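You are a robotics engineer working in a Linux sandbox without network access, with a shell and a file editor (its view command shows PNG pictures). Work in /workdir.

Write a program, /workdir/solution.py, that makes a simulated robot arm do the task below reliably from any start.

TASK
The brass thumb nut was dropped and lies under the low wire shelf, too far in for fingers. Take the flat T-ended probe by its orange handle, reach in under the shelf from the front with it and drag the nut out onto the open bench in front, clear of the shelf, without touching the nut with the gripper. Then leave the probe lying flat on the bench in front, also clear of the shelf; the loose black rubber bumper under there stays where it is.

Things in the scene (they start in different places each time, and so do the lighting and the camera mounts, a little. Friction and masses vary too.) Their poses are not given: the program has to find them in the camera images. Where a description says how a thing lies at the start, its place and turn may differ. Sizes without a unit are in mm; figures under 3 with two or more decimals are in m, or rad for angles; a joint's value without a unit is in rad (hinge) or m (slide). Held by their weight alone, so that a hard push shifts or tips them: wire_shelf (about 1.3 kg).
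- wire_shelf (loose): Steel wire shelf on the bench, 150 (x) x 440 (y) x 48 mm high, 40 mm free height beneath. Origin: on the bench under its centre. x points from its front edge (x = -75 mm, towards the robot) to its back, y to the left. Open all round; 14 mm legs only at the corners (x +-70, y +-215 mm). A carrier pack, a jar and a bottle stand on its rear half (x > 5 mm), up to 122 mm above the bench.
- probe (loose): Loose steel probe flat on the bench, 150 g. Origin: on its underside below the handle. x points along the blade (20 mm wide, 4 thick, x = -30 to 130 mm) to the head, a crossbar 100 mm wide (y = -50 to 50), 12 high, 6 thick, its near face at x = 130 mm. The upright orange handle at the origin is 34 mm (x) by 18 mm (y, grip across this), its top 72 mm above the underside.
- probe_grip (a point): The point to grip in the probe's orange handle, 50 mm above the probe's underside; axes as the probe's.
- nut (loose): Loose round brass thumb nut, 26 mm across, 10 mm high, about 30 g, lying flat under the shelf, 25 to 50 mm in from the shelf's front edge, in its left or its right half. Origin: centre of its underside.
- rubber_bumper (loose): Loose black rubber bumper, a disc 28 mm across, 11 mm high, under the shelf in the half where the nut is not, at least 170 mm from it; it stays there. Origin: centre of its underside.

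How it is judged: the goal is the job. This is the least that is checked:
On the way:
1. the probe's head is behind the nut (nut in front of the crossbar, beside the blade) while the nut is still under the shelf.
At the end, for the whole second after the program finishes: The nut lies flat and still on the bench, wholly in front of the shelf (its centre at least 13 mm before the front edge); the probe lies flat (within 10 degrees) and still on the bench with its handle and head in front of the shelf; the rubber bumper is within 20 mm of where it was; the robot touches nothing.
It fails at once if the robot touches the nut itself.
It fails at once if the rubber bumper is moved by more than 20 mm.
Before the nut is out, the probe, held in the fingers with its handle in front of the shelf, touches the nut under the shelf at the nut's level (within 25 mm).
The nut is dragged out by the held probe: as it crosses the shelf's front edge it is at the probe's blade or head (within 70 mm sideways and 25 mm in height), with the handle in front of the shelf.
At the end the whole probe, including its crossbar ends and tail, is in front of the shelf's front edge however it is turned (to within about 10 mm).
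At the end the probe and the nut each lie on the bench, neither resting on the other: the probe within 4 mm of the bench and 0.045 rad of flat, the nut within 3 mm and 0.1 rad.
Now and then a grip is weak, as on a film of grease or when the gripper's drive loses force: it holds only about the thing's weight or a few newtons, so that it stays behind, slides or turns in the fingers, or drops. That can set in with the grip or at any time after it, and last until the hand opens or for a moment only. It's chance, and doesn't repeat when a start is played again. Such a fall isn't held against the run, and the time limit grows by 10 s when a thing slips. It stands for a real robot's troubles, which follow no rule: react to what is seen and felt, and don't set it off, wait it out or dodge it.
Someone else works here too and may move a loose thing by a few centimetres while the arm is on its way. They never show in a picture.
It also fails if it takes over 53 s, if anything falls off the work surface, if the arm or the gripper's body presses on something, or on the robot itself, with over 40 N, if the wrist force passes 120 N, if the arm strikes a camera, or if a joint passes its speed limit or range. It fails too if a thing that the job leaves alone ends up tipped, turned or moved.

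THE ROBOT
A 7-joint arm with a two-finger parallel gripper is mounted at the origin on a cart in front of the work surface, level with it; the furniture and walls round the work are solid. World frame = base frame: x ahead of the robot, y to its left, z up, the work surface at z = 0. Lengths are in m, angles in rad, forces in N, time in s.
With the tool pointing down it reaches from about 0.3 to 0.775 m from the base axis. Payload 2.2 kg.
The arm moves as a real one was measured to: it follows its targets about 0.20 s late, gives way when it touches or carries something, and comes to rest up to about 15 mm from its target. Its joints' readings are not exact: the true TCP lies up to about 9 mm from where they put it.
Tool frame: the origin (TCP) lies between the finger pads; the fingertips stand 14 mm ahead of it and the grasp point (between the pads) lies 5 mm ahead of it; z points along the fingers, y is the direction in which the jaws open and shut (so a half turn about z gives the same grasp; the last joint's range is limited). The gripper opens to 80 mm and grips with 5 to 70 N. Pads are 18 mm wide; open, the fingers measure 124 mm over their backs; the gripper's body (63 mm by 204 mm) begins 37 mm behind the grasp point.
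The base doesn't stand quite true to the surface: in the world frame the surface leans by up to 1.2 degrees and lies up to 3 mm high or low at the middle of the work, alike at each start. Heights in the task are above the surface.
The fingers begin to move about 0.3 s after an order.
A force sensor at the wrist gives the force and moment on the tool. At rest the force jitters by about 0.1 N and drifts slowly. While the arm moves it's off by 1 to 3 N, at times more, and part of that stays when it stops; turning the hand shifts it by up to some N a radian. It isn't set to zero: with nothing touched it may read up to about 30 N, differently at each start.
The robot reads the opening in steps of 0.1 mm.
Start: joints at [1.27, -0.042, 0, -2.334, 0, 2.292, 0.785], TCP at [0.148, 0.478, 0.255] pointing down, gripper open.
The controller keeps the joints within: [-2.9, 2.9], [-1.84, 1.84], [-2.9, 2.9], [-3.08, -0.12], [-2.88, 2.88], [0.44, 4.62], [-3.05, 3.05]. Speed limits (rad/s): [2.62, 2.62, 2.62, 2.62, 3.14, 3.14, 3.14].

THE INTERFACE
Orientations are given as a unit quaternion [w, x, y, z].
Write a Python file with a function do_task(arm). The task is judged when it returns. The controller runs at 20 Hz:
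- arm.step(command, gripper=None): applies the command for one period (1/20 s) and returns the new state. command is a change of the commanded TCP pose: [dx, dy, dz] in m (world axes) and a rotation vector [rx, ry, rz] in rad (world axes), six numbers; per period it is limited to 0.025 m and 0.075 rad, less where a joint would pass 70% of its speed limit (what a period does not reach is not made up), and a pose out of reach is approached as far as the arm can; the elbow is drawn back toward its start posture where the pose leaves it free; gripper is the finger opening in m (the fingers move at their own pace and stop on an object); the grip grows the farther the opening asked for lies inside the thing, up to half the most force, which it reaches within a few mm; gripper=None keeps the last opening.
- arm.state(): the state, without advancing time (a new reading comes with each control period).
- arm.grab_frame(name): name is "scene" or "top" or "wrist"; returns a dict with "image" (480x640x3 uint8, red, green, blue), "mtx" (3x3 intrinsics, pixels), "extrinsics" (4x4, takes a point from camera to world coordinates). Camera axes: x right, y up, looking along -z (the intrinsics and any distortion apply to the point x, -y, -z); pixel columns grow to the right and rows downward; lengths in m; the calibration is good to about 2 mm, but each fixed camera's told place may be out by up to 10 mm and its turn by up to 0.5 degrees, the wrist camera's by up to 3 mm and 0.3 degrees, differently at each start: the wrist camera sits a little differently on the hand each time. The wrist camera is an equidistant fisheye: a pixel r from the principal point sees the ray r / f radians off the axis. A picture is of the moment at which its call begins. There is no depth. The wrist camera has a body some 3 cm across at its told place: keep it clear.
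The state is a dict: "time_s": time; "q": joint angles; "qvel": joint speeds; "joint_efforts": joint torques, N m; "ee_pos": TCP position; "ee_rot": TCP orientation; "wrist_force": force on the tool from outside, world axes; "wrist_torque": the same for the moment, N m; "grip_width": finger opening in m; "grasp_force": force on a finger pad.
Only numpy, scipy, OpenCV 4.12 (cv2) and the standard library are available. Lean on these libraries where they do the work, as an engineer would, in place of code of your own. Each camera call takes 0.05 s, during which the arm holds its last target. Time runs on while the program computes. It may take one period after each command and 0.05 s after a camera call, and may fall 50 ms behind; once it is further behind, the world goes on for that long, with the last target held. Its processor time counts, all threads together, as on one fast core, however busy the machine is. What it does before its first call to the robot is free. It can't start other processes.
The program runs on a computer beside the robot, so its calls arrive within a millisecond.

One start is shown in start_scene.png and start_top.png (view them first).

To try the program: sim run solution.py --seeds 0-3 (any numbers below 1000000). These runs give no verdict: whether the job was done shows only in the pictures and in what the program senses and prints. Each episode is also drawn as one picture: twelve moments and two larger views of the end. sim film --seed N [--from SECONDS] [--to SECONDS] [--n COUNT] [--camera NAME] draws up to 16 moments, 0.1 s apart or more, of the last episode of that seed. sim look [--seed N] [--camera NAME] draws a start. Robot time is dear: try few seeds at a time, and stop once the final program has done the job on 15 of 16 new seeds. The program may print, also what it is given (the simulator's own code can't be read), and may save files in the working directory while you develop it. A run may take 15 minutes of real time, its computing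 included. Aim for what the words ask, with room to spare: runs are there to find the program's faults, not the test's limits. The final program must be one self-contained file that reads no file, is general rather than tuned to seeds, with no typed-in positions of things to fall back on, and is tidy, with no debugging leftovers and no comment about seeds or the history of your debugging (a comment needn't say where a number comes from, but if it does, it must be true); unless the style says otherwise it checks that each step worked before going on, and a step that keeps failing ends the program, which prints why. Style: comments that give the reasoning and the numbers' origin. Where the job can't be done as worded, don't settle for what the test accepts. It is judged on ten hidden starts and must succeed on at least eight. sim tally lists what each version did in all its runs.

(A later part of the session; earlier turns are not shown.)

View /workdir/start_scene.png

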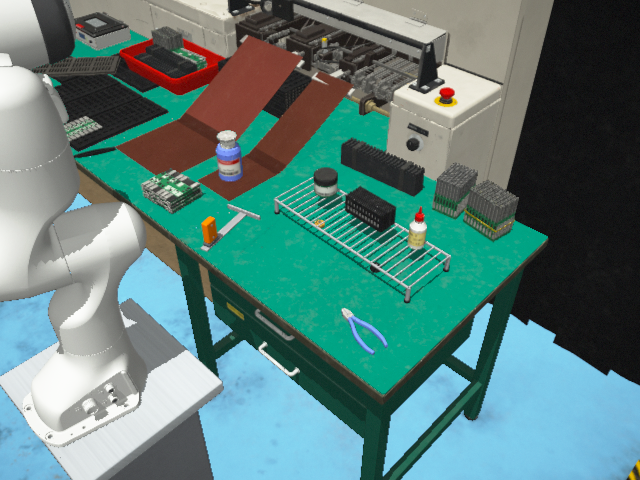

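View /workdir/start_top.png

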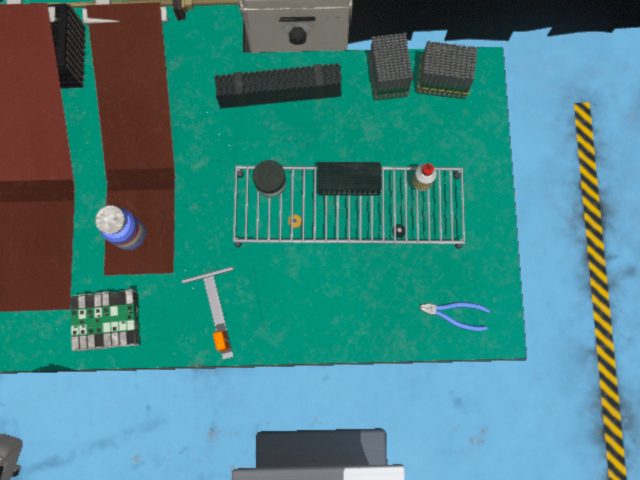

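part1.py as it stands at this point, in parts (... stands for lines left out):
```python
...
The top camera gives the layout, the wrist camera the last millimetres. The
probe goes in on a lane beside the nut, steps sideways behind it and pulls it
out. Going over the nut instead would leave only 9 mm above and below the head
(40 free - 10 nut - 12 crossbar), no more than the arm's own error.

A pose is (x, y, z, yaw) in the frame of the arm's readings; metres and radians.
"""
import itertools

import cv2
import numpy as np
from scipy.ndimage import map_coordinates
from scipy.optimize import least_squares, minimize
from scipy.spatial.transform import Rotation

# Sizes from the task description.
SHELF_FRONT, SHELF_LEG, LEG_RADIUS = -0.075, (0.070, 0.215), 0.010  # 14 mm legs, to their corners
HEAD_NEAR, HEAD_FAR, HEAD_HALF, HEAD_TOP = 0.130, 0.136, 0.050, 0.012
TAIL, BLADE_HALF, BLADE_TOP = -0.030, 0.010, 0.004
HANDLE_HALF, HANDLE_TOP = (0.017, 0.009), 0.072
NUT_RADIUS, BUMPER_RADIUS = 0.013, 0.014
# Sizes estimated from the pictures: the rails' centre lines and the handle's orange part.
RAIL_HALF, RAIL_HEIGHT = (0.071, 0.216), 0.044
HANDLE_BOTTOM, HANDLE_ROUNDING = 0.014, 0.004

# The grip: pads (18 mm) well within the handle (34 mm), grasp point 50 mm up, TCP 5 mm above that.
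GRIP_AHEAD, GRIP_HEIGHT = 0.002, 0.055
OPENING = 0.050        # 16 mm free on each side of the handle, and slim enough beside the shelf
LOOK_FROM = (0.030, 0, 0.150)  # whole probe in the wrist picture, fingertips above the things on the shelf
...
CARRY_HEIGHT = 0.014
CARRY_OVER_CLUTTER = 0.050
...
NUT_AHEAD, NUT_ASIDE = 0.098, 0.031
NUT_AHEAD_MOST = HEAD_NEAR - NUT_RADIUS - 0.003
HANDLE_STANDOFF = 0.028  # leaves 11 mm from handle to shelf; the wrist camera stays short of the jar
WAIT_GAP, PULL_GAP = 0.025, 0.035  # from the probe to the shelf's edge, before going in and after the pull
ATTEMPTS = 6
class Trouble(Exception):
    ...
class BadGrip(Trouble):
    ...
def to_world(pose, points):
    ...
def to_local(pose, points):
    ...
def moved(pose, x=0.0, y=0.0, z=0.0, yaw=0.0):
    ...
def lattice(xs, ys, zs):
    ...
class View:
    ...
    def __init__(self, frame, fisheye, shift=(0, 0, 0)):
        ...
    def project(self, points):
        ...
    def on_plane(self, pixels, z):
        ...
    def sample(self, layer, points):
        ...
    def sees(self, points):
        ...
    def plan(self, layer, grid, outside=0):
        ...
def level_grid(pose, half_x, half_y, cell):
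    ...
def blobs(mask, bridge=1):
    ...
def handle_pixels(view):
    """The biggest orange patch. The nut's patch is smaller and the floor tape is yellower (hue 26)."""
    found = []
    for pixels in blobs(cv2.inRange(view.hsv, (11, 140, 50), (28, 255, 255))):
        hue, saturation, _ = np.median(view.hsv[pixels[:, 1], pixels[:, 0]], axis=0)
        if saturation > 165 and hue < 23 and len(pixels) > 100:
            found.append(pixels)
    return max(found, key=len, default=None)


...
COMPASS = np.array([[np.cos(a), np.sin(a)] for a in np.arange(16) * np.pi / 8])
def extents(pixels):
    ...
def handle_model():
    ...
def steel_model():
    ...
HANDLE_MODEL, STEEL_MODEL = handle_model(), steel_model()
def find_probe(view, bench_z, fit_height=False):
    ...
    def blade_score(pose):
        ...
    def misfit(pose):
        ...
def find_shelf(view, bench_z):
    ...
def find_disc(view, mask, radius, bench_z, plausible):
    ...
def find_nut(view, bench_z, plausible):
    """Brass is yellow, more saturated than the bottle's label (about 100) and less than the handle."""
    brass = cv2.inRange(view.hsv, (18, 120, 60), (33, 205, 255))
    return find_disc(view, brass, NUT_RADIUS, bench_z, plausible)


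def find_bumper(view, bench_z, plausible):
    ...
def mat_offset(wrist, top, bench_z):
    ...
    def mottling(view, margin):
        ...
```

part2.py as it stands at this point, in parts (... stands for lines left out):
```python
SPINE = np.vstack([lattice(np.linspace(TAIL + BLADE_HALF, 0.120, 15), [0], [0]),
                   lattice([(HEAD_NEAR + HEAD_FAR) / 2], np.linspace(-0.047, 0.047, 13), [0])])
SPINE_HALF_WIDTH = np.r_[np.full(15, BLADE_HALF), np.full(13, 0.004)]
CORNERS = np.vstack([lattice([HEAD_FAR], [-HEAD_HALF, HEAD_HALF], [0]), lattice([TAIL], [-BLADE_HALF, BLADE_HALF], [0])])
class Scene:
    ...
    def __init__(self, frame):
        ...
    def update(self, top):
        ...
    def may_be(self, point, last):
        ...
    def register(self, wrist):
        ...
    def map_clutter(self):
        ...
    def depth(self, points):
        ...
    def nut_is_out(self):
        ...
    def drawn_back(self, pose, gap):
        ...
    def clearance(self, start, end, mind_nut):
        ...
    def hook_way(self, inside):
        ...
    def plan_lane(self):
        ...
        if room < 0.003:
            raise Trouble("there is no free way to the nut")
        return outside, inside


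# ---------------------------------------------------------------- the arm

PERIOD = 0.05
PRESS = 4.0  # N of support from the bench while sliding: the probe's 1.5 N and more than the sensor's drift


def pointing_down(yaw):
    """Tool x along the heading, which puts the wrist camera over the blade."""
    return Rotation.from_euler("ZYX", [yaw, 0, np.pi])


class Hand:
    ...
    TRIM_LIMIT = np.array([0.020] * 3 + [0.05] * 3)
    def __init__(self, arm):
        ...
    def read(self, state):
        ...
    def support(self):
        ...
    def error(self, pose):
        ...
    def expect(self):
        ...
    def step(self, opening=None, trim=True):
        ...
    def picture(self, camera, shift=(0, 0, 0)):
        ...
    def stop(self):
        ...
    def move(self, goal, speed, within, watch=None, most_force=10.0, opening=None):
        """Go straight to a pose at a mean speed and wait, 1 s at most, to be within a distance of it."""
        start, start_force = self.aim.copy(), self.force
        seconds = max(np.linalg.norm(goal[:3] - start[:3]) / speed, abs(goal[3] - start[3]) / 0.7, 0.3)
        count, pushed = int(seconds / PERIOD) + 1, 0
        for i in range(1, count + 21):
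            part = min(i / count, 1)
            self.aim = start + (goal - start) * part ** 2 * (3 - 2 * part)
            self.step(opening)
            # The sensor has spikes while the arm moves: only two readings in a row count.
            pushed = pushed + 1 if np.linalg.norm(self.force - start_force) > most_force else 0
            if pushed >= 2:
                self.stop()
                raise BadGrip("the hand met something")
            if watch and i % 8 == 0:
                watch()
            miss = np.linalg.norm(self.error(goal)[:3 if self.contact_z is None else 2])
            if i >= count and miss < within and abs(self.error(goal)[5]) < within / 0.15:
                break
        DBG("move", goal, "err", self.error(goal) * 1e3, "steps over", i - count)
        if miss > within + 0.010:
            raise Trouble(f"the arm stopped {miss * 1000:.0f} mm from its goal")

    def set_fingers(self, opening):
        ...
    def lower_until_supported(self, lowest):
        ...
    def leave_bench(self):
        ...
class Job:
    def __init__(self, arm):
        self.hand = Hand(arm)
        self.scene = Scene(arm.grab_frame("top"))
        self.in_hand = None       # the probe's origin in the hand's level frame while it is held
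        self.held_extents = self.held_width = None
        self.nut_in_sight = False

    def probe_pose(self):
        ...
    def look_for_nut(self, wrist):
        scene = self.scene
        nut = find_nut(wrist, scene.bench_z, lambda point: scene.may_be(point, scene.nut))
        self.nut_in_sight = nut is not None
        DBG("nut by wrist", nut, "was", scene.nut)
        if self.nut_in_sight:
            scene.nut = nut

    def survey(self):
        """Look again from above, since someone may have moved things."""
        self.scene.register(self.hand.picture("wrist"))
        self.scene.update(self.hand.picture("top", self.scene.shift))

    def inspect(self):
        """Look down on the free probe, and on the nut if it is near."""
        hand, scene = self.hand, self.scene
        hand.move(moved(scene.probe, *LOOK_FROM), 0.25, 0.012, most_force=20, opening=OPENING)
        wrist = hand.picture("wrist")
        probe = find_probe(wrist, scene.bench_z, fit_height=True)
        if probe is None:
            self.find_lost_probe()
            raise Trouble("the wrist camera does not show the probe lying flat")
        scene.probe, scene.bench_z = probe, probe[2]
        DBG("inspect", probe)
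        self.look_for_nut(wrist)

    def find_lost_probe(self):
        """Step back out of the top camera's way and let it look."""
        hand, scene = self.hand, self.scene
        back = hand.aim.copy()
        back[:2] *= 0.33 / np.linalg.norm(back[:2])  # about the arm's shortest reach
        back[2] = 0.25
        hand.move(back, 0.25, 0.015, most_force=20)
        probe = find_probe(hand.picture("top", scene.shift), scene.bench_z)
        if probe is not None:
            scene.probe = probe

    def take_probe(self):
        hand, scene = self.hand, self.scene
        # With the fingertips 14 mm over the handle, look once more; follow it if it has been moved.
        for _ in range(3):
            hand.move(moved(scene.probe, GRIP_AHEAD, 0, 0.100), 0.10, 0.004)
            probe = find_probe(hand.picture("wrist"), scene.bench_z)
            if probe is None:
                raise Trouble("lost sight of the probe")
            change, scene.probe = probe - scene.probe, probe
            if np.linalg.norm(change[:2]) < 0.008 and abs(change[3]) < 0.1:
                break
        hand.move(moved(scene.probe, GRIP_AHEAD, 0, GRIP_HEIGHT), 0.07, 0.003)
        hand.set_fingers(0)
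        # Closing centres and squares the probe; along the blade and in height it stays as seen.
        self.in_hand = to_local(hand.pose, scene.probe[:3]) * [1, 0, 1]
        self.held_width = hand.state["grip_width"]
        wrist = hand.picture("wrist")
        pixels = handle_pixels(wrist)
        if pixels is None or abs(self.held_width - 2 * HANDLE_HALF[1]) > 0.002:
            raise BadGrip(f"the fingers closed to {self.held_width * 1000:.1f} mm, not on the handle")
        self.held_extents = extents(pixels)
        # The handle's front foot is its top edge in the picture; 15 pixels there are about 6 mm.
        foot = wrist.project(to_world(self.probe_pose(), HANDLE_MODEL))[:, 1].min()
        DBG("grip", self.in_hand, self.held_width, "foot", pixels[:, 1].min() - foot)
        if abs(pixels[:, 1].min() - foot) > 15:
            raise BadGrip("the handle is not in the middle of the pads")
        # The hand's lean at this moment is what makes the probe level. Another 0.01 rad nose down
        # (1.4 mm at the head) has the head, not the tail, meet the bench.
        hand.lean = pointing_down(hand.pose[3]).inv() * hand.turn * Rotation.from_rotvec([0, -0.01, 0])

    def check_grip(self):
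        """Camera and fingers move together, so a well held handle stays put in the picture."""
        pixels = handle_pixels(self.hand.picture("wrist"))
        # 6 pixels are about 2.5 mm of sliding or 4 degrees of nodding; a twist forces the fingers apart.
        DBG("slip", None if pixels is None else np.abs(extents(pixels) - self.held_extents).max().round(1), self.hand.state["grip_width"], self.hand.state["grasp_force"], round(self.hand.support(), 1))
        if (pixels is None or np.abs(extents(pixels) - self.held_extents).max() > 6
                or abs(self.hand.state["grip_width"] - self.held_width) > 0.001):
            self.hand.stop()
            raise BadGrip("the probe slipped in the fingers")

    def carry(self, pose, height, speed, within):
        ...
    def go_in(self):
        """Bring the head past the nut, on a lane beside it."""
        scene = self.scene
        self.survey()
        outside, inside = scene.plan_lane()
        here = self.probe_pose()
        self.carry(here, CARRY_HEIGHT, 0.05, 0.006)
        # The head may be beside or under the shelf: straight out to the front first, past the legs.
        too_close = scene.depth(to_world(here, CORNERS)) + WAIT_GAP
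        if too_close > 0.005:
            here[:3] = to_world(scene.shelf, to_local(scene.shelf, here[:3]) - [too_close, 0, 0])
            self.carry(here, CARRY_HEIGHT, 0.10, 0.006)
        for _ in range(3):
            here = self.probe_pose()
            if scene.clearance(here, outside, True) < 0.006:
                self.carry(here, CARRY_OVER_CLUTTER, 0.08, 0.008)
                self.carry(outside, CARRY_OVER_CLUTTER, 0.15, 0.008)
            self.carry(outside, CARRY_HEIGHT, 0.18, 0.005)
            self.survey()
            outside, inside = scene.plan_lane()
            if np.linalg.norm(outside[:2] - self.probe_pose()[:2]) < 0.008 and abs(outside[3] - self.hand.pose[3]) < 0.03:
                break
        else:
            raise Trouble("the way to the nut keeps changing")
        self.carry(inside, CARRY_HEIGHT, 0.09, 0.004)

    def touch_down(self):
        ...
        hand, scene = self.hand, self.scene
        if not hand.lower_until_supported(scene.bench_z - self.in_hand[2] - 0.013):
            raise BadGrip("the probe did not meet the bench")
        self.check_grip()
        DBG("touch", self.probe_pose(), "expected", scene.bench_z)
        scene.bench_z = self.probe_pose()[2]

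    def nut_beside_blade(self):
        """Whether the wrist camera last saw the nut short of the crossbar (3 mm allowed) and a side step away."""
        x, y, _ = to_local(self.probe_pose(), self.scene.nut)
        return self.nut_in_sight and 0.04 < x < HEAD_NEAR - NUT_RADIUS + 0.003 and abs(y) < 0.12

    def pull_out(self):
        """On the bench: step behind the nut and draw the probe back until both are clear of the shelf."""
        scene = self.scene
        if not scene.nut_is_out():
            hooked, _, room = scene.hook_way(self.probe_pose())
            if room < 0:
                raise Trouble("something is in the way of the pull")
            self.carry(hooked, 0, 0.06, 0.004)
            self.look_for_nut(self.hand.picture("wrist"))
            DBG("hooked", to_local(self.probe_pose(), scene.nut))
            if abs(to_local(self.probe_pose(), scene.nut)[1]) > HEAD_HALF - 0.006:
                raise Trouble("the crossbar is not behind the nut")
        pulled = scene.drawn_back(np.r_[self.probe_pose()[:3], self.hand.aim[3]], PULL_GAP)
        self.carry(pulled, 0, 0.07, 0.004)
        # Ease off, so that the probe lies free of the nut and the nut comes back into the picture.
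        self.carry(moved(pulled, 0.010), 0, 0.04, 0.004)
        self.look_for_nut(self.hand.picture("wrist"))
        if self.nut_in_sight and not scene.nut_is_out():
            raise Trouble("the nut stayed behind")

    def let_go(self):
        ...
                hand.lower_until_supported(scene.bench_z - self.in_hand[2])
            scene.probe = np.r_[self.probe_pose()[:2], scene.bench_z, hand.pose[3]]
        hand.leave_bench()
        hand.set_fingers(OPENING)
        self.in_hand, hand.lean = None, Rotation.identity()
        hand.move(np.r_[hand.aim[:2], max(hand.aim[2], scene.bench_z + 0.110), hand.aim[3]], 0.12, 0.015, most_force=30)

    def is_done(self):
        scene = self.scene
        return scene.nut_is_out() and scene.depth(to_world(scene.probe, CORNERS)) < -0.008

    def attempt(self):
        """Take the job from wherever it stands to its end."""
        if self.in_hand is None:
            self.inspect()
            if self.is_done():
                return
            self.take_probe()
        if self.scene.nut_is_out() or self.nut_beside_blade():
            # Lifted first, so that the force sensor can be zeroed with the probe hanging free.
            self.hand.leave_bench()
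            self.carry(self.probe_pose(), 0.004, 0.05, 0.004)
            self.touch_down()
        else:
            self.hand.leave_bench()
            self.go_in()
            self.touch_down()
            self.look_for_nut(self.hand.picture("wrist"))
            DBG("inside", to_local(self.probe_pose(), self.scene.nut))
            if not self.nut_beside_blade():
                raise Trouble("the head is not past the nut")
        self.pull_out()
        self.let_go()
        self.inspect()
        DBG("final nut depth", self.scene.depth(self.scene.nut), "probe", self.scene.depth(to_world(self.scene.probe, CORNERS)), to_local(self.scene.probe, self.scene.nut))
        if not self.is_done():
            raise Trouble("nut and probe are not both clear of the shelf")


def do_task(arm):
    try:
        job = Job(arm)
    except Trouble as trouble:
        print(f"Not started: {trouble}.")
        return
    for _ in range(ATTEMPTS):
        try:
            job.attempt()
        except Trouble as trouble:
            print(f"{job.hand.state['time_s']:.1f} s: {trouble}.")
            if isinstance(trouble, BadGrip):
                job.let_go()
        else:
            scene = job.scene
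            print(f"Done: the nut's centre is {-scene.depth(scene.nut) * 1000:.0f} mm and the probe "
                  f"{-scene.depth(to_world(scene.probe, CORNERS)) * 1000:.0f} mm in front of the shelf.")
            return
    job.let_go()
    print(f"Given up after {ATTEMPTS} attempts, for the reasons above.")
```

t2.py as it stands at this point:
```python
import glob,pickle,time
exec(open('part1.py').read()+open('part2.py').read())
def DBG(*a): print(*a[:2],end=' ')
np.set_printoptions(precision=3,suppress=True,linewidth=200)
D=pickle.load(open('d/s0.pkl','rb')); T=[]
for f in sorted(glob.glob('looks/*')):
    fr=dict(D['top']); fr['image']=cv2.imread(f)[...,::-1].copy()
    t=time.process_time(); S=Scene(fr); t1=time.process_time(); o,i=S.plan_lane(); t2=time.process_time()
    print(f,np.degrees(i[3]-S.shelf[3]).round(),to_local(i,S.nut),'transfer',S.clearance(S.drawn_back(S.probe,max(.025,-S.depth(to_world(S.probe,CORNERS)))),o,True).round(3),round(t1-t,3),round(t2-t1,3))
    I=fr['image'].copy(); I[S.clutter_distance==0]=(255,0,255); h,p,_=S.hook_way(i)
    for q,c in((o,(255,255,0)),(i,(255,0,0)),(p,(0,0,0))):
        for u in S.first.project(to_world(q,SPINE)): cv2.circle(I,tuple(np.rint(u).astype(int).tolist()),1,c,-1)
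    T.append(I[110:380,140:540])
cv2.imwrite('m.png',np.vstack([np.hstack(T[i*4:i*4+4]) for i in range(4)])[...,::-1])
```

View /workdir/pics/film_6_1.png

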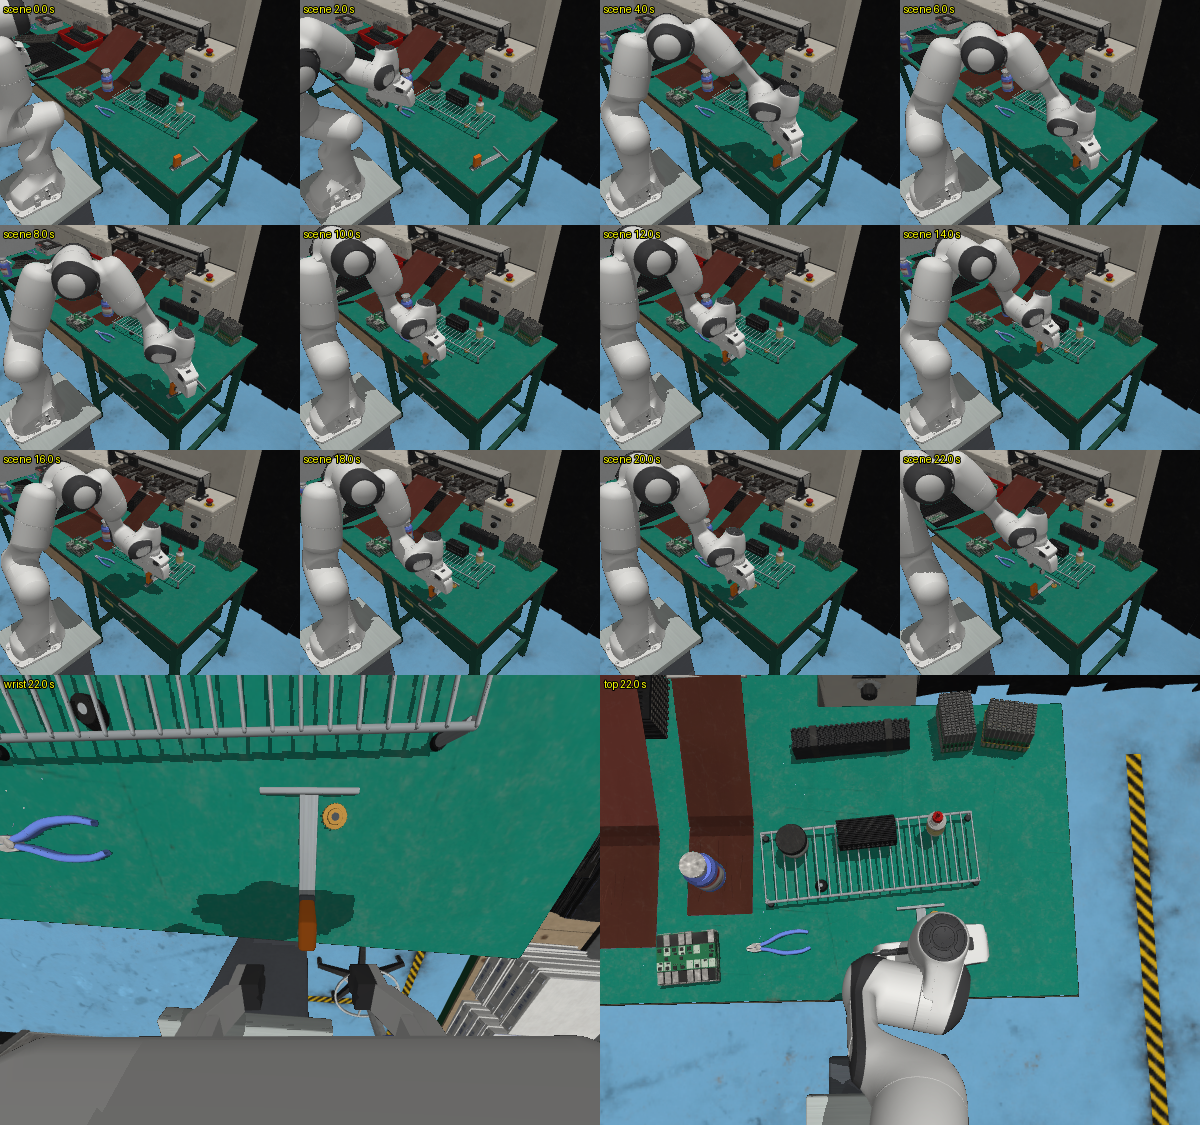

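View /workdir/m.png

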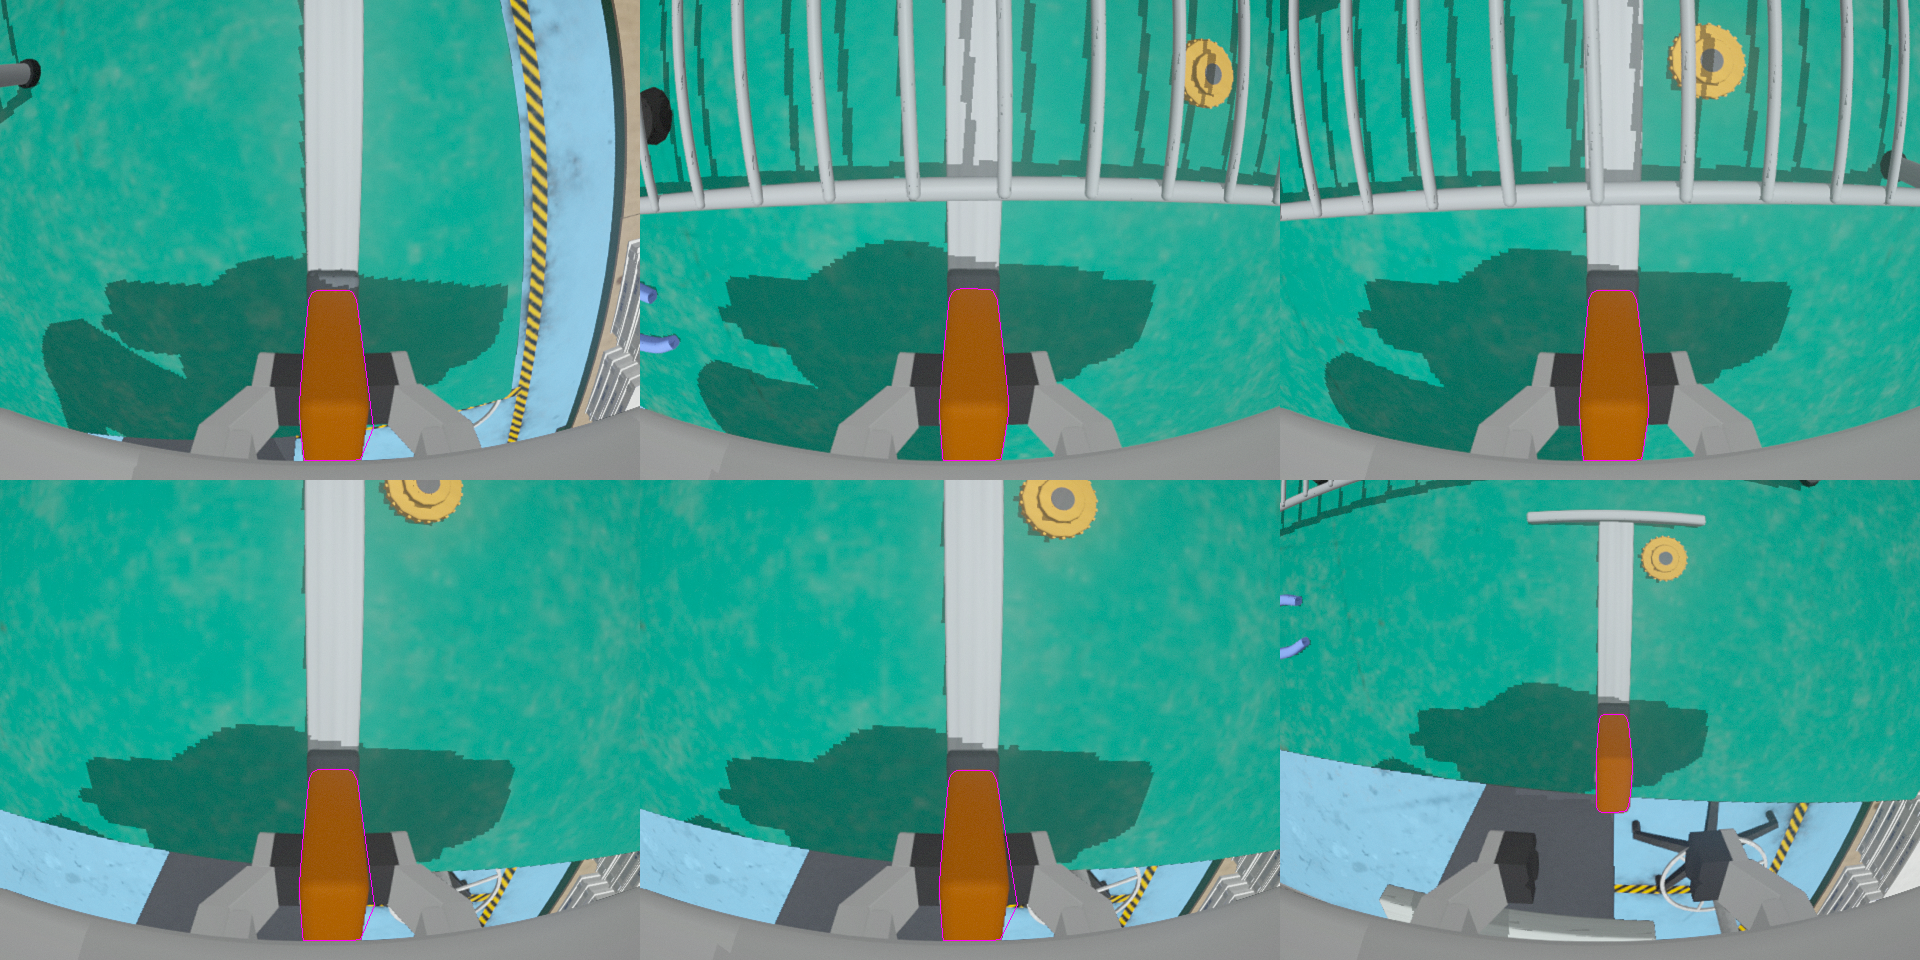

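```bash
cd /workdir; python3 - <<'E'
def rep(s,a,b):
    assert s.count(a)==1,a
    return s.replace(a,b)
s=open('part1.py').read()
s=rep(s,'''    found = []
    for pixels in blobs(cv2.inRange(view.hsv, (11, 140, 50), (28, 255, 255))):
''','''    orange = cv2.inRange(view.hsv, (11, 140, 50), (28, 255, 255))
    if view.fisheye:
        # Past the bench's edge the tape can adjoin the handle; its stripes are much thinner.
        orange = cv2.morphologyEx(orange, cv2.MORPH_OPEN, cv2.getStructuringElement(cv2.MORPH_ELLIPSE, (13, 13)))
    found = []
    for pixels in blobs(orange):
''')
s=rep(s,'''"""Brass is yellow, more saturated than the bottle's label (about 100) and less than the handle."""''','''"""Brass is yellower and paler than the handle (hue about 22 to its 16, saturation about 160 to its 200 or more)."""''')
s=rep(s,"(18, 120, 60), (33, 205, 255)","(18, 90, 60), (33, 205, 255)")
s=rep(s,"NUT_RADIUS, BUMPER_RADIUS = 0.013, 0.014\n","NUT_RADIUS, BUMPER_RADIUS = 0.013, 0.014\nPROBE_WEIGHT = 1.5\n")
open('part1.py','w').write(s)

s=open('part2.py').read()
s=rep(s,'''PERIOD = 0.05
''','''PERIOD = 0.05
LEAST_RADIUS = 0.34  # the reach begins at about 0.3 m; ways that would cut closer are bent round the base
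''')
s=rep(s,'''(3 - 2 * part)
''','''(3 - 2 * part)
            self.aim[:2] *= max(1, LEAST_RADIUS / np.linalg.norm(self.aim[:2]))
''')
s=rep(s,'''        self.in_hand = None       # the probe's origin in the hand's level frame while it is held
''','''        self.out_of_view = self.hand.pose.copy()
        self.in_hand = None  # the probe's origin in the hand's level frame while it is held
''')
a=s.index("    def inspect(self):"); b=s.index("    def take_probe")
s=s[:a]+'''    def inspect(self):
        """Look down on the free probe, and on the nut if it is near."""
        hand, scene = self.hand, self.scene
        for _ in range(2):
            hand.move(moved(scene.probe, *LOOK_FROM), 0.25, 0.012, most_force=20, opening=OPENING)
            wrist = hand.picture("wrist")
            probe = find_probe(wrist, scene.bench_z, fit_height=True)
            if probe is None:
                self.find_lost_probe()
                raise Trouble("the wrist camera does not show the probe lying flat")
            surprise = np.linalg.norm(probe[:2] - scene.probe[:2])
            scene.probe = probe
            DBG("inspect", probe, surprise)
            # Farther off than this, the fingers or the picture's edge may have cut into it: look again.
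            if surprise < 0.025:
                break
        scene.bench_z = probe[2]
        scene.register(wrist)
        self.look_for_nut(wrist)

    def find_lost_probe(self):
        """Go back to where the arm began, out of the top camera's way, and let that look."""
        hand, scene = self.hand, self.scene
        hand.move(np.r_[hand.aim[:2], self.out_of_view[2], hand.aim[3]], 0.2, 0.020, most_force=20)
        hand.move(self.out_of_view, 0.3, 0.020, most_force=20)
        top = hand.picture("top", scene.shift)
        scene.update(top)
        probe = find_probe(top, scene.bench_z)
        if probe is not None:
            scene.probe = probe

'''+s[b:]
s=rep(s,'''        hand.set_fingers(0)
''','''        hand.rest_force = hand.force + [0, 0, PROBE_WEIGHT]
        hand.set_fingers(0)
        hand.contact_z = hand.pose[2]
''')
s=rep(s,'''        scene = self.scene
        self.survey()
        outside, inside = scene.plan_lane()
        here = self.probe_pose()
''','''        scene = self.scene
        self.survey()
        outside, inside = scene.plan_lane()
        here = self.probe_pose()
        self.hand.leave_bench()
''')
a=s.index("    def nut_beside_blade"); b=s.index("            self.look_for_nut(self.hand.picture(\"wrist\"))\n            DBG(\"hooked\"")
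s=s[:a]+'''    def can_hook(self):
        """Whether the wrist camera last saw the nut short of the crossbar and a free side step away."""
        x, y, _ = to_local(self.probe_pose(), self.scene.nut)
        # Beside the crossbar's end the nut's whole rim must be short of it; in front of it, it may touch.
        farthest = HEAD_NEAR if abs(y) < HEAD_HALF else HEAD_NEAR - NUT_RADIUS
        return (self.nut_in_sight and 0.04 < x < farthest and abs(y) < 0.13
                and self.scene.hook_way(self.probe_pose())[2] > 0)

    def pull_out(self):
        """On the bench: step behind the nut and draw the probe back until both are clear of the shelf."""
        scene = self.scene
        if not scene.nut_is_out():
            self.carry(scene.hook_way(self.probe_pose())[0], 0, 0.06, 0.004)
'''+s[b:]
a=s.index("    def is_done"); 
s=s[:a]+'''    def is_done(self):
        """Nut and probe both well in front of the shelf, side by side (3 mm allowed for the measurement)."""
        scene = self.scene
        apart = np.linalg.norm((to_world(scene.probe, SPINE) - scene.nut)[:, :2], axis=1) - SPINE_HALF_WIDTH
        return (scene.nut_is_out() and scene.depth(to_world(scene.probe, CORNERS)) < -0.008
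                and apart.min() > NUT_RADIUS - 0.003)

    def attempt(self):
        """Take the job from wherever it stands to its end."""
        if self.in_hand is None:
            self.inspect()
            if self.is_done():
                return
            self.take_probe()
        if not (self.scene.nut_is_out() or self.can_hook()):
            self.go_in()
            self.touch_down()
            self.look_for_nut(self.hand.picture("wrist"))
            DBG("inside", to_local(self.probe_pose(), self.scene.nut))
            if not self.can_hook():
                raise Trouble("the head cannot step behind the nut from here")
        self.pull_out()
        self.let_go()
        self.inspect()
        DBG("final nut depth", self.scene.depth(self.scene.nut), "probe", self.scene.depth(to_world(self.scene.probe, CORNERS)), to_local(self.scene.probe, self.scene.nut))
        if not self.is_done():
            raise Trouble("nut and probe do not both lie free in front of the shelf")


def do_task(arm):
    try:
        job = Job(arm)
    except Trouble as trouble:
        print(f"Not started: {trouble}.")
        return
    scene, regrip = job.scene, False
    for _ in range(ATTEMPTS):
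        try:
            if regrip:
                job.let_go()
            job.attempt()
        except Trouble as trouble:
            print(f"{job.hand.state['time_s']:.1f} s: {trouble}.")
            regrip = isinstance(trouble, BadGrip)
        else:
            print(f"Done: the nut's centre is {-scene.depth(scene.nut) * 1000:.0f} mm and the probe "
                  f"{-scene.depth(to_world(scene.probe, CORNERS)) * 1000:.0f} mm in front of the shelf.")
            return
    print(f"Given up after {ATTEMPTS} attempts, for the reasons above.")
    with contextlib.suppress(Trouble):
        job.let_go()
'''
s=rep(s,'''        DBG("slip", None if pixels is None else np.abs(extents(pixels) - self.held_extents).max().round(1), self.hand.state["grip_width"], self.hand.state["grasp_force"], round(self.hand.support(), 1))
''','''        DBG("slip", None if pixels is None else np.abs(extents(pixels) - self.held_extents).max().round(1), self.hand.state["grip_width"], round(self.hand.state["grasp_force"]), round(self.hand.support(), 1))
''')
open('part2.py','w').write(s)
s=open('part1.py').read(); s=rep(s,"import itertools","import contextlib\nimport itertools"); open('part1.py','w').write(s)
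s=open('dbg.py').read()
s=rep(s,"def DBG(*a):\n","def DBG(*a):\n    if a[0]=='move' or (a[0]=='slip' and a[1] is not None and a[1]<2.5 and a[3]>30): return\n")
open('dbg.py','w').write(s)
E
python3 t2.py | awk '{print $2,$3,$4}' | tr '\n' ';'; cat part1.py part2.py dbg.py > dev.py; sim run dev.py --seeds 10,11,13,23,29,44
```

```text
0.021061597554831026 looks/1.png 0.0;0.021124275527399806 looks/10.png -6.0;0.021030753214471867 looks/11.png 0.0;0.021046558566738902 looks/12.png 0.0;0.0210671246384292 looks/13.png 0.0;0.021095581137639676 looks/14.png 0.0;0.021065593751052592 looks/15.png 0.0;0.021142422413402338 looks/16.png 0.0;0.02121335321206586 looks/17.png 0.0;0.021084237009498772 looks/18.png 0.0;0.02115348786351794 looks/19.png 0.0;0.021090670768044623 looks/2.png 0.0;0.02128256232414996 looks/20.png 0.0;0.021113575363583863 looks/21.png 0.0;0.021029775927256595 looks/22.png 0.0;0.021227824163534987 looks/23.png -12.0;0.02120405288093376 looks/24.png 0.0;0.021032332189326108 looks/25.png 0.0;0.02126514833058198 looks/26.png 0.0;0.02117770855095304 looks/27.png 0.0;0.02103433234327962 looks/28.png 0.0;0.02118261859609143 looks/29.png 0.0;0.021206497353268735 looks/3.png 0.0;0.021229858676717308 looks/30.png 0.0;0.021079790334284195 looks/31.png 0.0;0.02115488481478899 looks/32.png 0.0;0.021062032005562132 looks/33.png 0.0;0.021107148398202328 looks/34.png 0.0;0.021025285409580385 looks/35.png 0.0;0.02108754640709581 looks/36.png 0.0;0.021075317016597674 looks/37.png 0.0;0.021049930633164005 looks/38.png 0.0;0.02108840784613097 looks/39.png 0.0;0.02119629943097624 looks/4.png 0.0;0.021144536276321037 looks/40.png 0.0;0.021285830073786132 looks/41.png 0.0;0.021019940438813157 looks/42.png 0.0;0.021315664444787313 looks/43.png 0.0;0.021135568844282495 looks/44.png 0.0;0.02103154123498469 looks/45.png 0.0;0.021031780857237854 looks/46.png 0.0;0.02103808773122755 looks/47.png 0.0;0.021128381571598746 looks/48.png 0.0;0.02104063227817819 looks/49.png 0.0;0.021308110124919653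 looks/5.png 0.0;0.021102045544820123 looks/6.png 0.0;0.021260069867907568 looks/7.png 0.0;0.021307142579503353 looks/8.png 0.0;seed 10: ran (20.34 s, 0.19 s of it while the program computed)
  peaks (forces smoothed over 0.04 s; joint_speed as a share of its limit): {'wrist_N': 6.59, 'joint_speed': 0.2}
  printed:
    [2.38] inspect [ 0.3895  0.1947  0.0016 -0.1933] 0.0071599240702171765
    [2.38] register [ 0.008 -0.     0.   ]
    [2.38] nut by wrist None was [ 0.6567 -0.2291  0.    ]
    [6.03] grip [-0.0027 -0.     -0.0558] 0.017854 foot 1.5025542442136839
    [6.03] register [-0.002 -0.     0.   ]
    [6.03] lane 0.021104921662973283 [ 0.461  -0.1081  0.0016 -0.1763] [ 0.5727 -0.128   0.0016 -0.1763] [-0.039  -0.0964  0.    ] [ 0.7002 -0.1355  0.0016 -0.0716]
    [9.23] register [-0.002 -0.006  0.   ]
    [9.23] lane 0.021103918784994537 [ 0.4591 -0.1141  0.0016 -0.1762] [ 0.5707 -0.134   0.0016 -0.1762] [-0.0391 -0.0964  0.    ] [ 0.6982 -0.1415  0.0016 -0.0715]
    [9.93] register [-0. -0.  0.]
    [9.93] lane 0.021105215376515 [ 0.459  -0.1141  0.0016 -0.1763] [ 0.5707 -0.134   0.0016 -0.1763] [-0.039  -0.0965  0.    ] [ 0.6981 -0.1415  0.0016 -0.0716]
    [12.58] touch [ 0.5711 -0.134   0.0089 -0.1745] expected 0.0016363440021432715
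    [12.58] nut by wrist [ 0.6549 -0.2344  0.0089] was [ 0.6523 -0.2349  0.0016]
    [12.58] inside [ 0.0999 -0.0843  0.    ]
    [13.68] nut by wrist [ 0.6535 -0.2339  0.0089] was [ 0.6549 -0.2344  0.0089]
    [13.68] hooked [ 0.1012 -0.0315 -0.0003]
    [16.83] nut by wrist [ 0.5507 -0.2117  0.0089] was [ 0.6535 -0.2339  0.0089]
    [18.88] inspect [ 0.4542 -0.1657  0.0064 -0.1777] 0.002486862820337658
    [18.88] register [ 0.002 -0.004  0.   ]
    [18.88] nut by wrist [ 0.5513 -0.2148  0.0064] was [ 0.5527 -0.2157  0.0089]
    [18.88] final nut depth -0.06854014257450179 probe -0.028334842970730717 [ 0.1042 -0.0312  0.    ]
    Done: the nut's centre is 69 mm and the probe 28 mm in front of the shelf.
    /workdir/d/r15933635.pkl
seed 11: ran (18.02 s, 0.07 s of it while the program computed)
  peaks (forces smoothed over 0.04 s; joint_speed as a share of its limit): {'wrist_N': 6.71, 'joint_speed': 0.22}
  printed:
    [2.27] inspect [0.4269 0.0862 0.0046 0.1178] 0.019540593967255507
    [2.27] register [ 0.02  -0.002  0.   ]
    [2.27] nut by wrist None was [0.6142 0.1412 0.    ]
    [5.88] grip [-0.0027  0.     -0.0559] 0.017854 foot 0.2421978086240415
    [5.88] register [-0.002  0.002  0.   ]
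    [5.88] lane 0.02104083417455958 [ 0.4144  0.0753  0.0046 -0.0906] [ 0.5059  0.0669  0.0046 -0.0906] [-0.0461  0.1218  0.    ] [ 0.6461  0.0172  0.0046 -0.0906]
    [7.97] register [-0. -0.  0.]
    [7.97] lane 0.021041280605615605 [ 0.4144  0.0752  0.0046 -0.0905] [ 0.506   0.0669  0.0046 -0.0905] [-0.0461  0.1218  0.    ] [ 0.6461  0.0172  0.0046 -0.0905]
    [10.62] touch [ 0.5049  0.0669  0.0064 -0.0883] expected 0.004624388291001061
    [10.62] nut by wrist [0.6088 0.1431 0.0064] was [0.6112 0.1427 0.0046]
    [10.62] inside [0.0967 0.0851 0.    ]
    [11.72] nut by wrist [0.6102 0.1446 0.0064] was [0.6088 0.1431 0.0064]
    [11.72] hooked [0.0984 0.035  0.0011]
    [14.62] nut by wrist [0.5233 0.1511 0.0064] was [0.6102 0.1446 0.0064]
    [16.68] inspect [ 0.42    0.1237  0.0046 -0.089 ] 0.005261112090270156
    [16.68] register [ 0.002 -0.     0.   ]
    [16.68] nut by wrist [0.526  0.1491 0.0046] was [0.5253 0.1511 0.0064]
    [16.68] final nut depth -0.058566258321666245 probe -0.025704576809803717 [0.1033 0.0348 0.    ]
    Done: the nut's centre is 59 mm and the probe 26 mm in front of the shelf.
    /workdir/d/r15961579.pkl
seed 13: ran (20.73 s, 0.13 s of it while the program computed)
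  peaks (forces smoothed over 0.04 s; joint_speed as a share of its limit): {'wrist_N': 6.15, 'joint_speed': 0.18}; upsets: ['probe was moved 32 mm at 1.2 s']
  printed:
    [2.07] inspect [0.4641 0.1791 0.0053 0.0163] 0.03961210899297205
    [2.77] inspect [0.4634 0.1781 0.0046 0.0228] 0.0012511807733669687
    [2.77] register [ 0.002 -0.01   0.   ]
    [2.77] nut by wrist None was [ 0.6719 -0.2184  0.    ]
    [5.92] grip [-0.0048 -0.     -0.0515] 0.017854 foot -0.02986026892517657
    [5.92] register [-0.004  0.004  0.   ]
    [5.92] lane 0.021054411174317462 [ 0.4619 -0.119   0.0046 -0.0474] [ 0.5728 -0.1242  0.0046 -0.0474] [-0.0269 -0.0958  0.    ] [ 0.6981 -0.1194  0.0046 -0.0474]
    [9.72] register [-0.002 -0.006  0.   ]
    [9.72] lane 0.021054993886535197 [ 0.4598 -0.1249  0.0046 -0.0474] [ 0.5709 -0.1302  0.0046 -0.0474] [-0.0269 -0.0959  0.    ] [ 0.6961 -0.1253  0.0046 -0.0474]
    [10.32] register [-0. -0.  0.]
    [10.32] lane 0.021055226165451833 [ 0.4598 -0.125   0.0046 -0.0475] [ 0.5709 -0.1302  0.0046 -0.0475] [-0.0269 -0.0958  0.    ] [ 0.6961 -0.1254  0.0046 -0.0475]
    [13.02] touch [ 0.5709 -0.1301  0.0106 -0.0478] expected 0.004603103466517418
    [13.02] nut by wrist [ 0.6668 -0.2183  0.0106] was [ 0.6647 -0.2198  0.0046]
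    [13.02] inside [ 0.1    -0.0835  0.    ]
    [14.12] nut by wrist [ 0.665  -0.2175  0.0106] was [ 0.6668 -0.2183  0.0106]
    [14.12] hooked [ 0.1    -0.0314  0.0003]
    [17.27] nut by wrist [ 0.5597 -0.2081  0.0106] was [ 0.665  -0.2175  0.0106]
    [19.32] inspect [ 0.4567 -0.1791  0.009  -0.0458] 0.006522533410398585
    [19.32] register [ 0.002 -0.002  0.   ]
    [19.32] nut by wrist [ 0.5608 -0.2115  0.009 ] was [ 0.5617 -0.2101  0.0106]
    [19.32] final nut depth -0.05815486874390423 probe -0.027523891364636066 [ 0.1054 -0.0277  0.    ]
    Done: the nut's centre is 58 mm and the probe 28 mm in front of the shelf.
    /workdir/d/r15947933.pkl
seed 23: ran (20.06 s, 0.06 s of it while the program computed)
  peaks (forces smoothed over 0.04 s; joint_speed as a share of its limit): {'wrist_N': 5.66, 'joint_speed': 0.2}; upsets: ['probe was moved 27 mm at 1.1 s']
  printed:
    [2.11] inspect [0.4218 0.1804 0.0074 0.0398] 0.0341199994229083
    [2.56] inspect [0.4222 0.18   0.0064 0.0363] 0.000517554994387396
    [2.56] register [0.008 0.006 0.   ]
    [2.56] nut by wrist None was [ 0.6315 -0.2308  0.    ]
    [5.41] grip [-0.0023 -0.     -0.0546] 0.017854 foot 1.9671518314608534
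    [5.41] register [-0.002 -0.     0.   ]
    [5.41] lane 0.021216865075960465 [ 0.4278 -0.0806  0.0064 -0.2926] [ 0.5587 -0.12    0.0064 -0.2926] [-0.0315 -0.1108  0.    ] [ 0.6686 -0.1219  0.0064 -0.0832]
    [9.06] register [-0.002 -0.004  0.   ]
    [9.06] lane 0.02121726105378045 [ 0.4258 -0.0846  0.0064 -0.2926] [ 0.5567 -0.124   0.0064 -0.2926] [-0.0315 -0.1109  0.    ] [ 0.6666 -0.1258  0.0064 -0.0832]
    [12.16] touch [ 0.5561 -0.1234  0.0127 -0.2896] expected 0.006424033958184435
    [12.16] nut by wrist [ 0.6297 -0.2321  0.0127] was [ 0.626  -0.2337  0.0064]
    [12.16] inside [ 0.1016 -0.0832  0.    ]
    [13.26] nut by wrist [ 0.6283 -0.2322  0.0127] was [ 0.6297 -0.2321  0.0127]
    [13.26] hooked [ 0.0976 -0.0326  0.0005]
    [16.66] nut by wrist [ 0.5114 -0.1947  0.0127] was [ 0.6283 -0.2322  0.0127]
    [18.71] inspect [ 0.4194 -0.1375  0.0097 -0.2872] 0.003667561582537291
    [18.71] register [ 0.002 -0.004  0.   ]
    [18.71] nut by wrist [ 0.5121 -0.1986  0.0097] was [ 0.5134 -0.1987  0.0127]
    [18.71] final nut depth -0.07522881247559147 probe -0.029405878432569726 [ 0.1062 -0.0323  0.    ]
    Done: the nut's centre is 75 mm and the probe 29 mm in front of the shelf.
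    /workdir/d/r15941030.pkl
seed 29: ran (22.22 s, 0.07 s of it while the program computed)
  peaks (forces smoothed over 0.04 s; joint_speed as a share of its limit): {'wrist_N': 7.6, 'joint_speed': 0.35}
  printed:
    [3.40] inspect [ 0.3952 -0.3062  0.0119 -0.1881] 0.010471797283017037
    [3.40] register [ 0.004 -0.012  0.   ]
    [3.40] nut by wrist [ 0.5877 -0.1348  0.0119] was [ 0.5926 -0.1356  0.    ]
    [6.32] grip [-0.0028  0.     -0.0525] 0.017967 foot -2.335484105459102
    [6.32] register [-0. -0.  0.]
    [6.32] lane 0.02117942668796689 [ 0.383  -0.0563  0.0119  0.0325] [ 0.4894 -0.0528  0.0119  0.0325] [-0.0316 -0.1226  0.    ] [ 0.6177 -0.011   0.0119  0.0325]
    [10.57] register [0.006 0.01  0.   ]
    [10.57] lane 0.02118430228272031 [ 0.3891 -0.0465  0.0119  0.0327] [ 0.4956 -0.043   0.0119  0.0327] [-0.0314 -0.1229  0.    ] [ 0.6237 -0.0009  0.0119  0.0327]
    [11.32] register [ 0.002 -0.     0.   ]
    [11.32] lane 0.021186301470834116 [ 0.391  -0.0465  0.0119  0.0325] [ 0.4976 -0.043   0.0119  0.0325] [-0.0314 -0.1228  0.    ] [ 0.6257 -0.001   0.0119  0.0325]
    [14.42] touch [ 0.4979 -0.043   0.0091  0.0334] expected 0.011865343088264561
    [14.42] nut by wrist [ 0.5986 -0.1284  0.0091] was [ 0.5983 -0.1248  0.0119]
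    [14.42] inside [ 0.0979 -0.0888  0.    ]
    [15.67] nut by wrist [ 0.5968 -0.1277  0.0091] was [ 0.5986 -0.1284  0.0091]
    [15.67] hooked [ 0.0952 -0.032  -0.0008]
    [18.82] nut by wrist [ 0.4972 -0.1266  0.0091] was [ 0.5968 -0.1277  0.0091]
    [20.87] inspect [ 0.3935 -0.1075  0.0098  0.0335] 0.005838688295364776
    [20.87] register [-0.002 -0.006  0.   ]
    [20.87] nut by wrist [ 0.4989 -0.1293  0.0098] was [ 0.4952 -0.1326  0.0091]
    [20.87] final nut depth -0.05364631105077623 probe -0.022300052358964595 [ 0.1047 -0.0253  0.    ]
    Done: the nut's centre is 54 mm and the probe 22 mm in front of the shelf.
    /workdir/d/r16024502.pkl
seed 44: ran (21.6 s)
  peaks (forces smoothed over 0.04 s; joint_speed as a share of its limit): {'wrist_N': 7.84, 'joint_speed': 0.4}
  printed:
    [3.55] inspect [ 0.3984 -0.3555  0.011   0.1918] 0.012084657135330364
    [3.55] register [-0.008 -0.012  0.   ]
    [3.55] nut by wrist None was [ 0.5976 -0.1354  0.    ]
    [6.45] grip [-0.0025  0.     -0.0524] 0.017967 foot -3.760935194984313
    [6.45] register [-0.     0.002  0.   ]
    [6.45] lane 0.021143095529181376 [ 0.385  -0.0681  0.011   0.0988] [ 0.4898 -0.0577  0.011   0.0988] [-0.0327 -0.1054  0.    ] [ 0.6178 -0.0246  0.011   0.0988]
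    [10.35] register [0.008 0.008 0.   ]
    [10.35] lane 0.021131802137211112 [ 0.393  -0.0598  0.011   0.099 ] [ 0.4974 -0.0495  0.011   0.099 ] [-0.033  -0.1051  0.    ] [ 0.6258 -0.0165  0.011   0.099 ]
    [11.05] register [-0. -0.  0.]
    [11.05] lane 0.02113278214009723 [ 0.393  -0.0598  0.011   0.099 ] [ 0.4974 -0.0495  0.011   0.099 ] [-0.033 -0.105  0.   ] [ 0.6258 -0.0166  0.011   0.099 ]
    [13.95] touch [ 0.4969 -0.0485  0.0094  0.0988] expected 0.010972548541059363
    [13.95] nut by wrist [ 0.6042 -0.124   0.0094] was [ 0.6034 -0.1244  0.011 ]
    [13.95] inside [ 0.0994 -0.0857  0.    ]
    [15.05] nut by wrist [ 0.6029 -0.1264  0.0094] was [ 0.6042 -0.124   0.0094]
    [15.05] hooked [ 0.0981 -0.0357  0.001 ]
    [18.20] nut by wrist [ 0.5059 -0.1302  0.0094] was [ 0.6029 -0.1264  0.0094]
    [20.25] inspect [ 0.4006 -0.1132  0.0094  0.0964] 0.006138261507803373
    [20.25] register [-0.002 -0.004  0.   ]
    [20.25] nut by wrist [ 0.5076 -0.1334  0.0094] was [ 0.5039 -0.1342  0.0094]
    [20.25] final nut depth -0.05183683451940958 probe -0.020109842274205925 [ 0.1045 -0.0305  0.    ]
    Done: the nut's centre is 52 mm and the probe 20 mm in front of the shelf.
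    /workdir/d/r16039815.pkl
seed 10 drawn, picture: /workdir/pics/film_12_10.png
seed 11 drawn, picture: /workdir/pics/film_12_11.png
seed 13 drawn, picture: /workdir/pics/film_12_13.png
seed 23 drawn, picture: /workdir/pics/film_12_23.png
seed 29 drawn, picture: /workdir/pics/film_12_29.png
seed 44 drawn, picture: /workdir/pics/film_12_44.png
6 run
```

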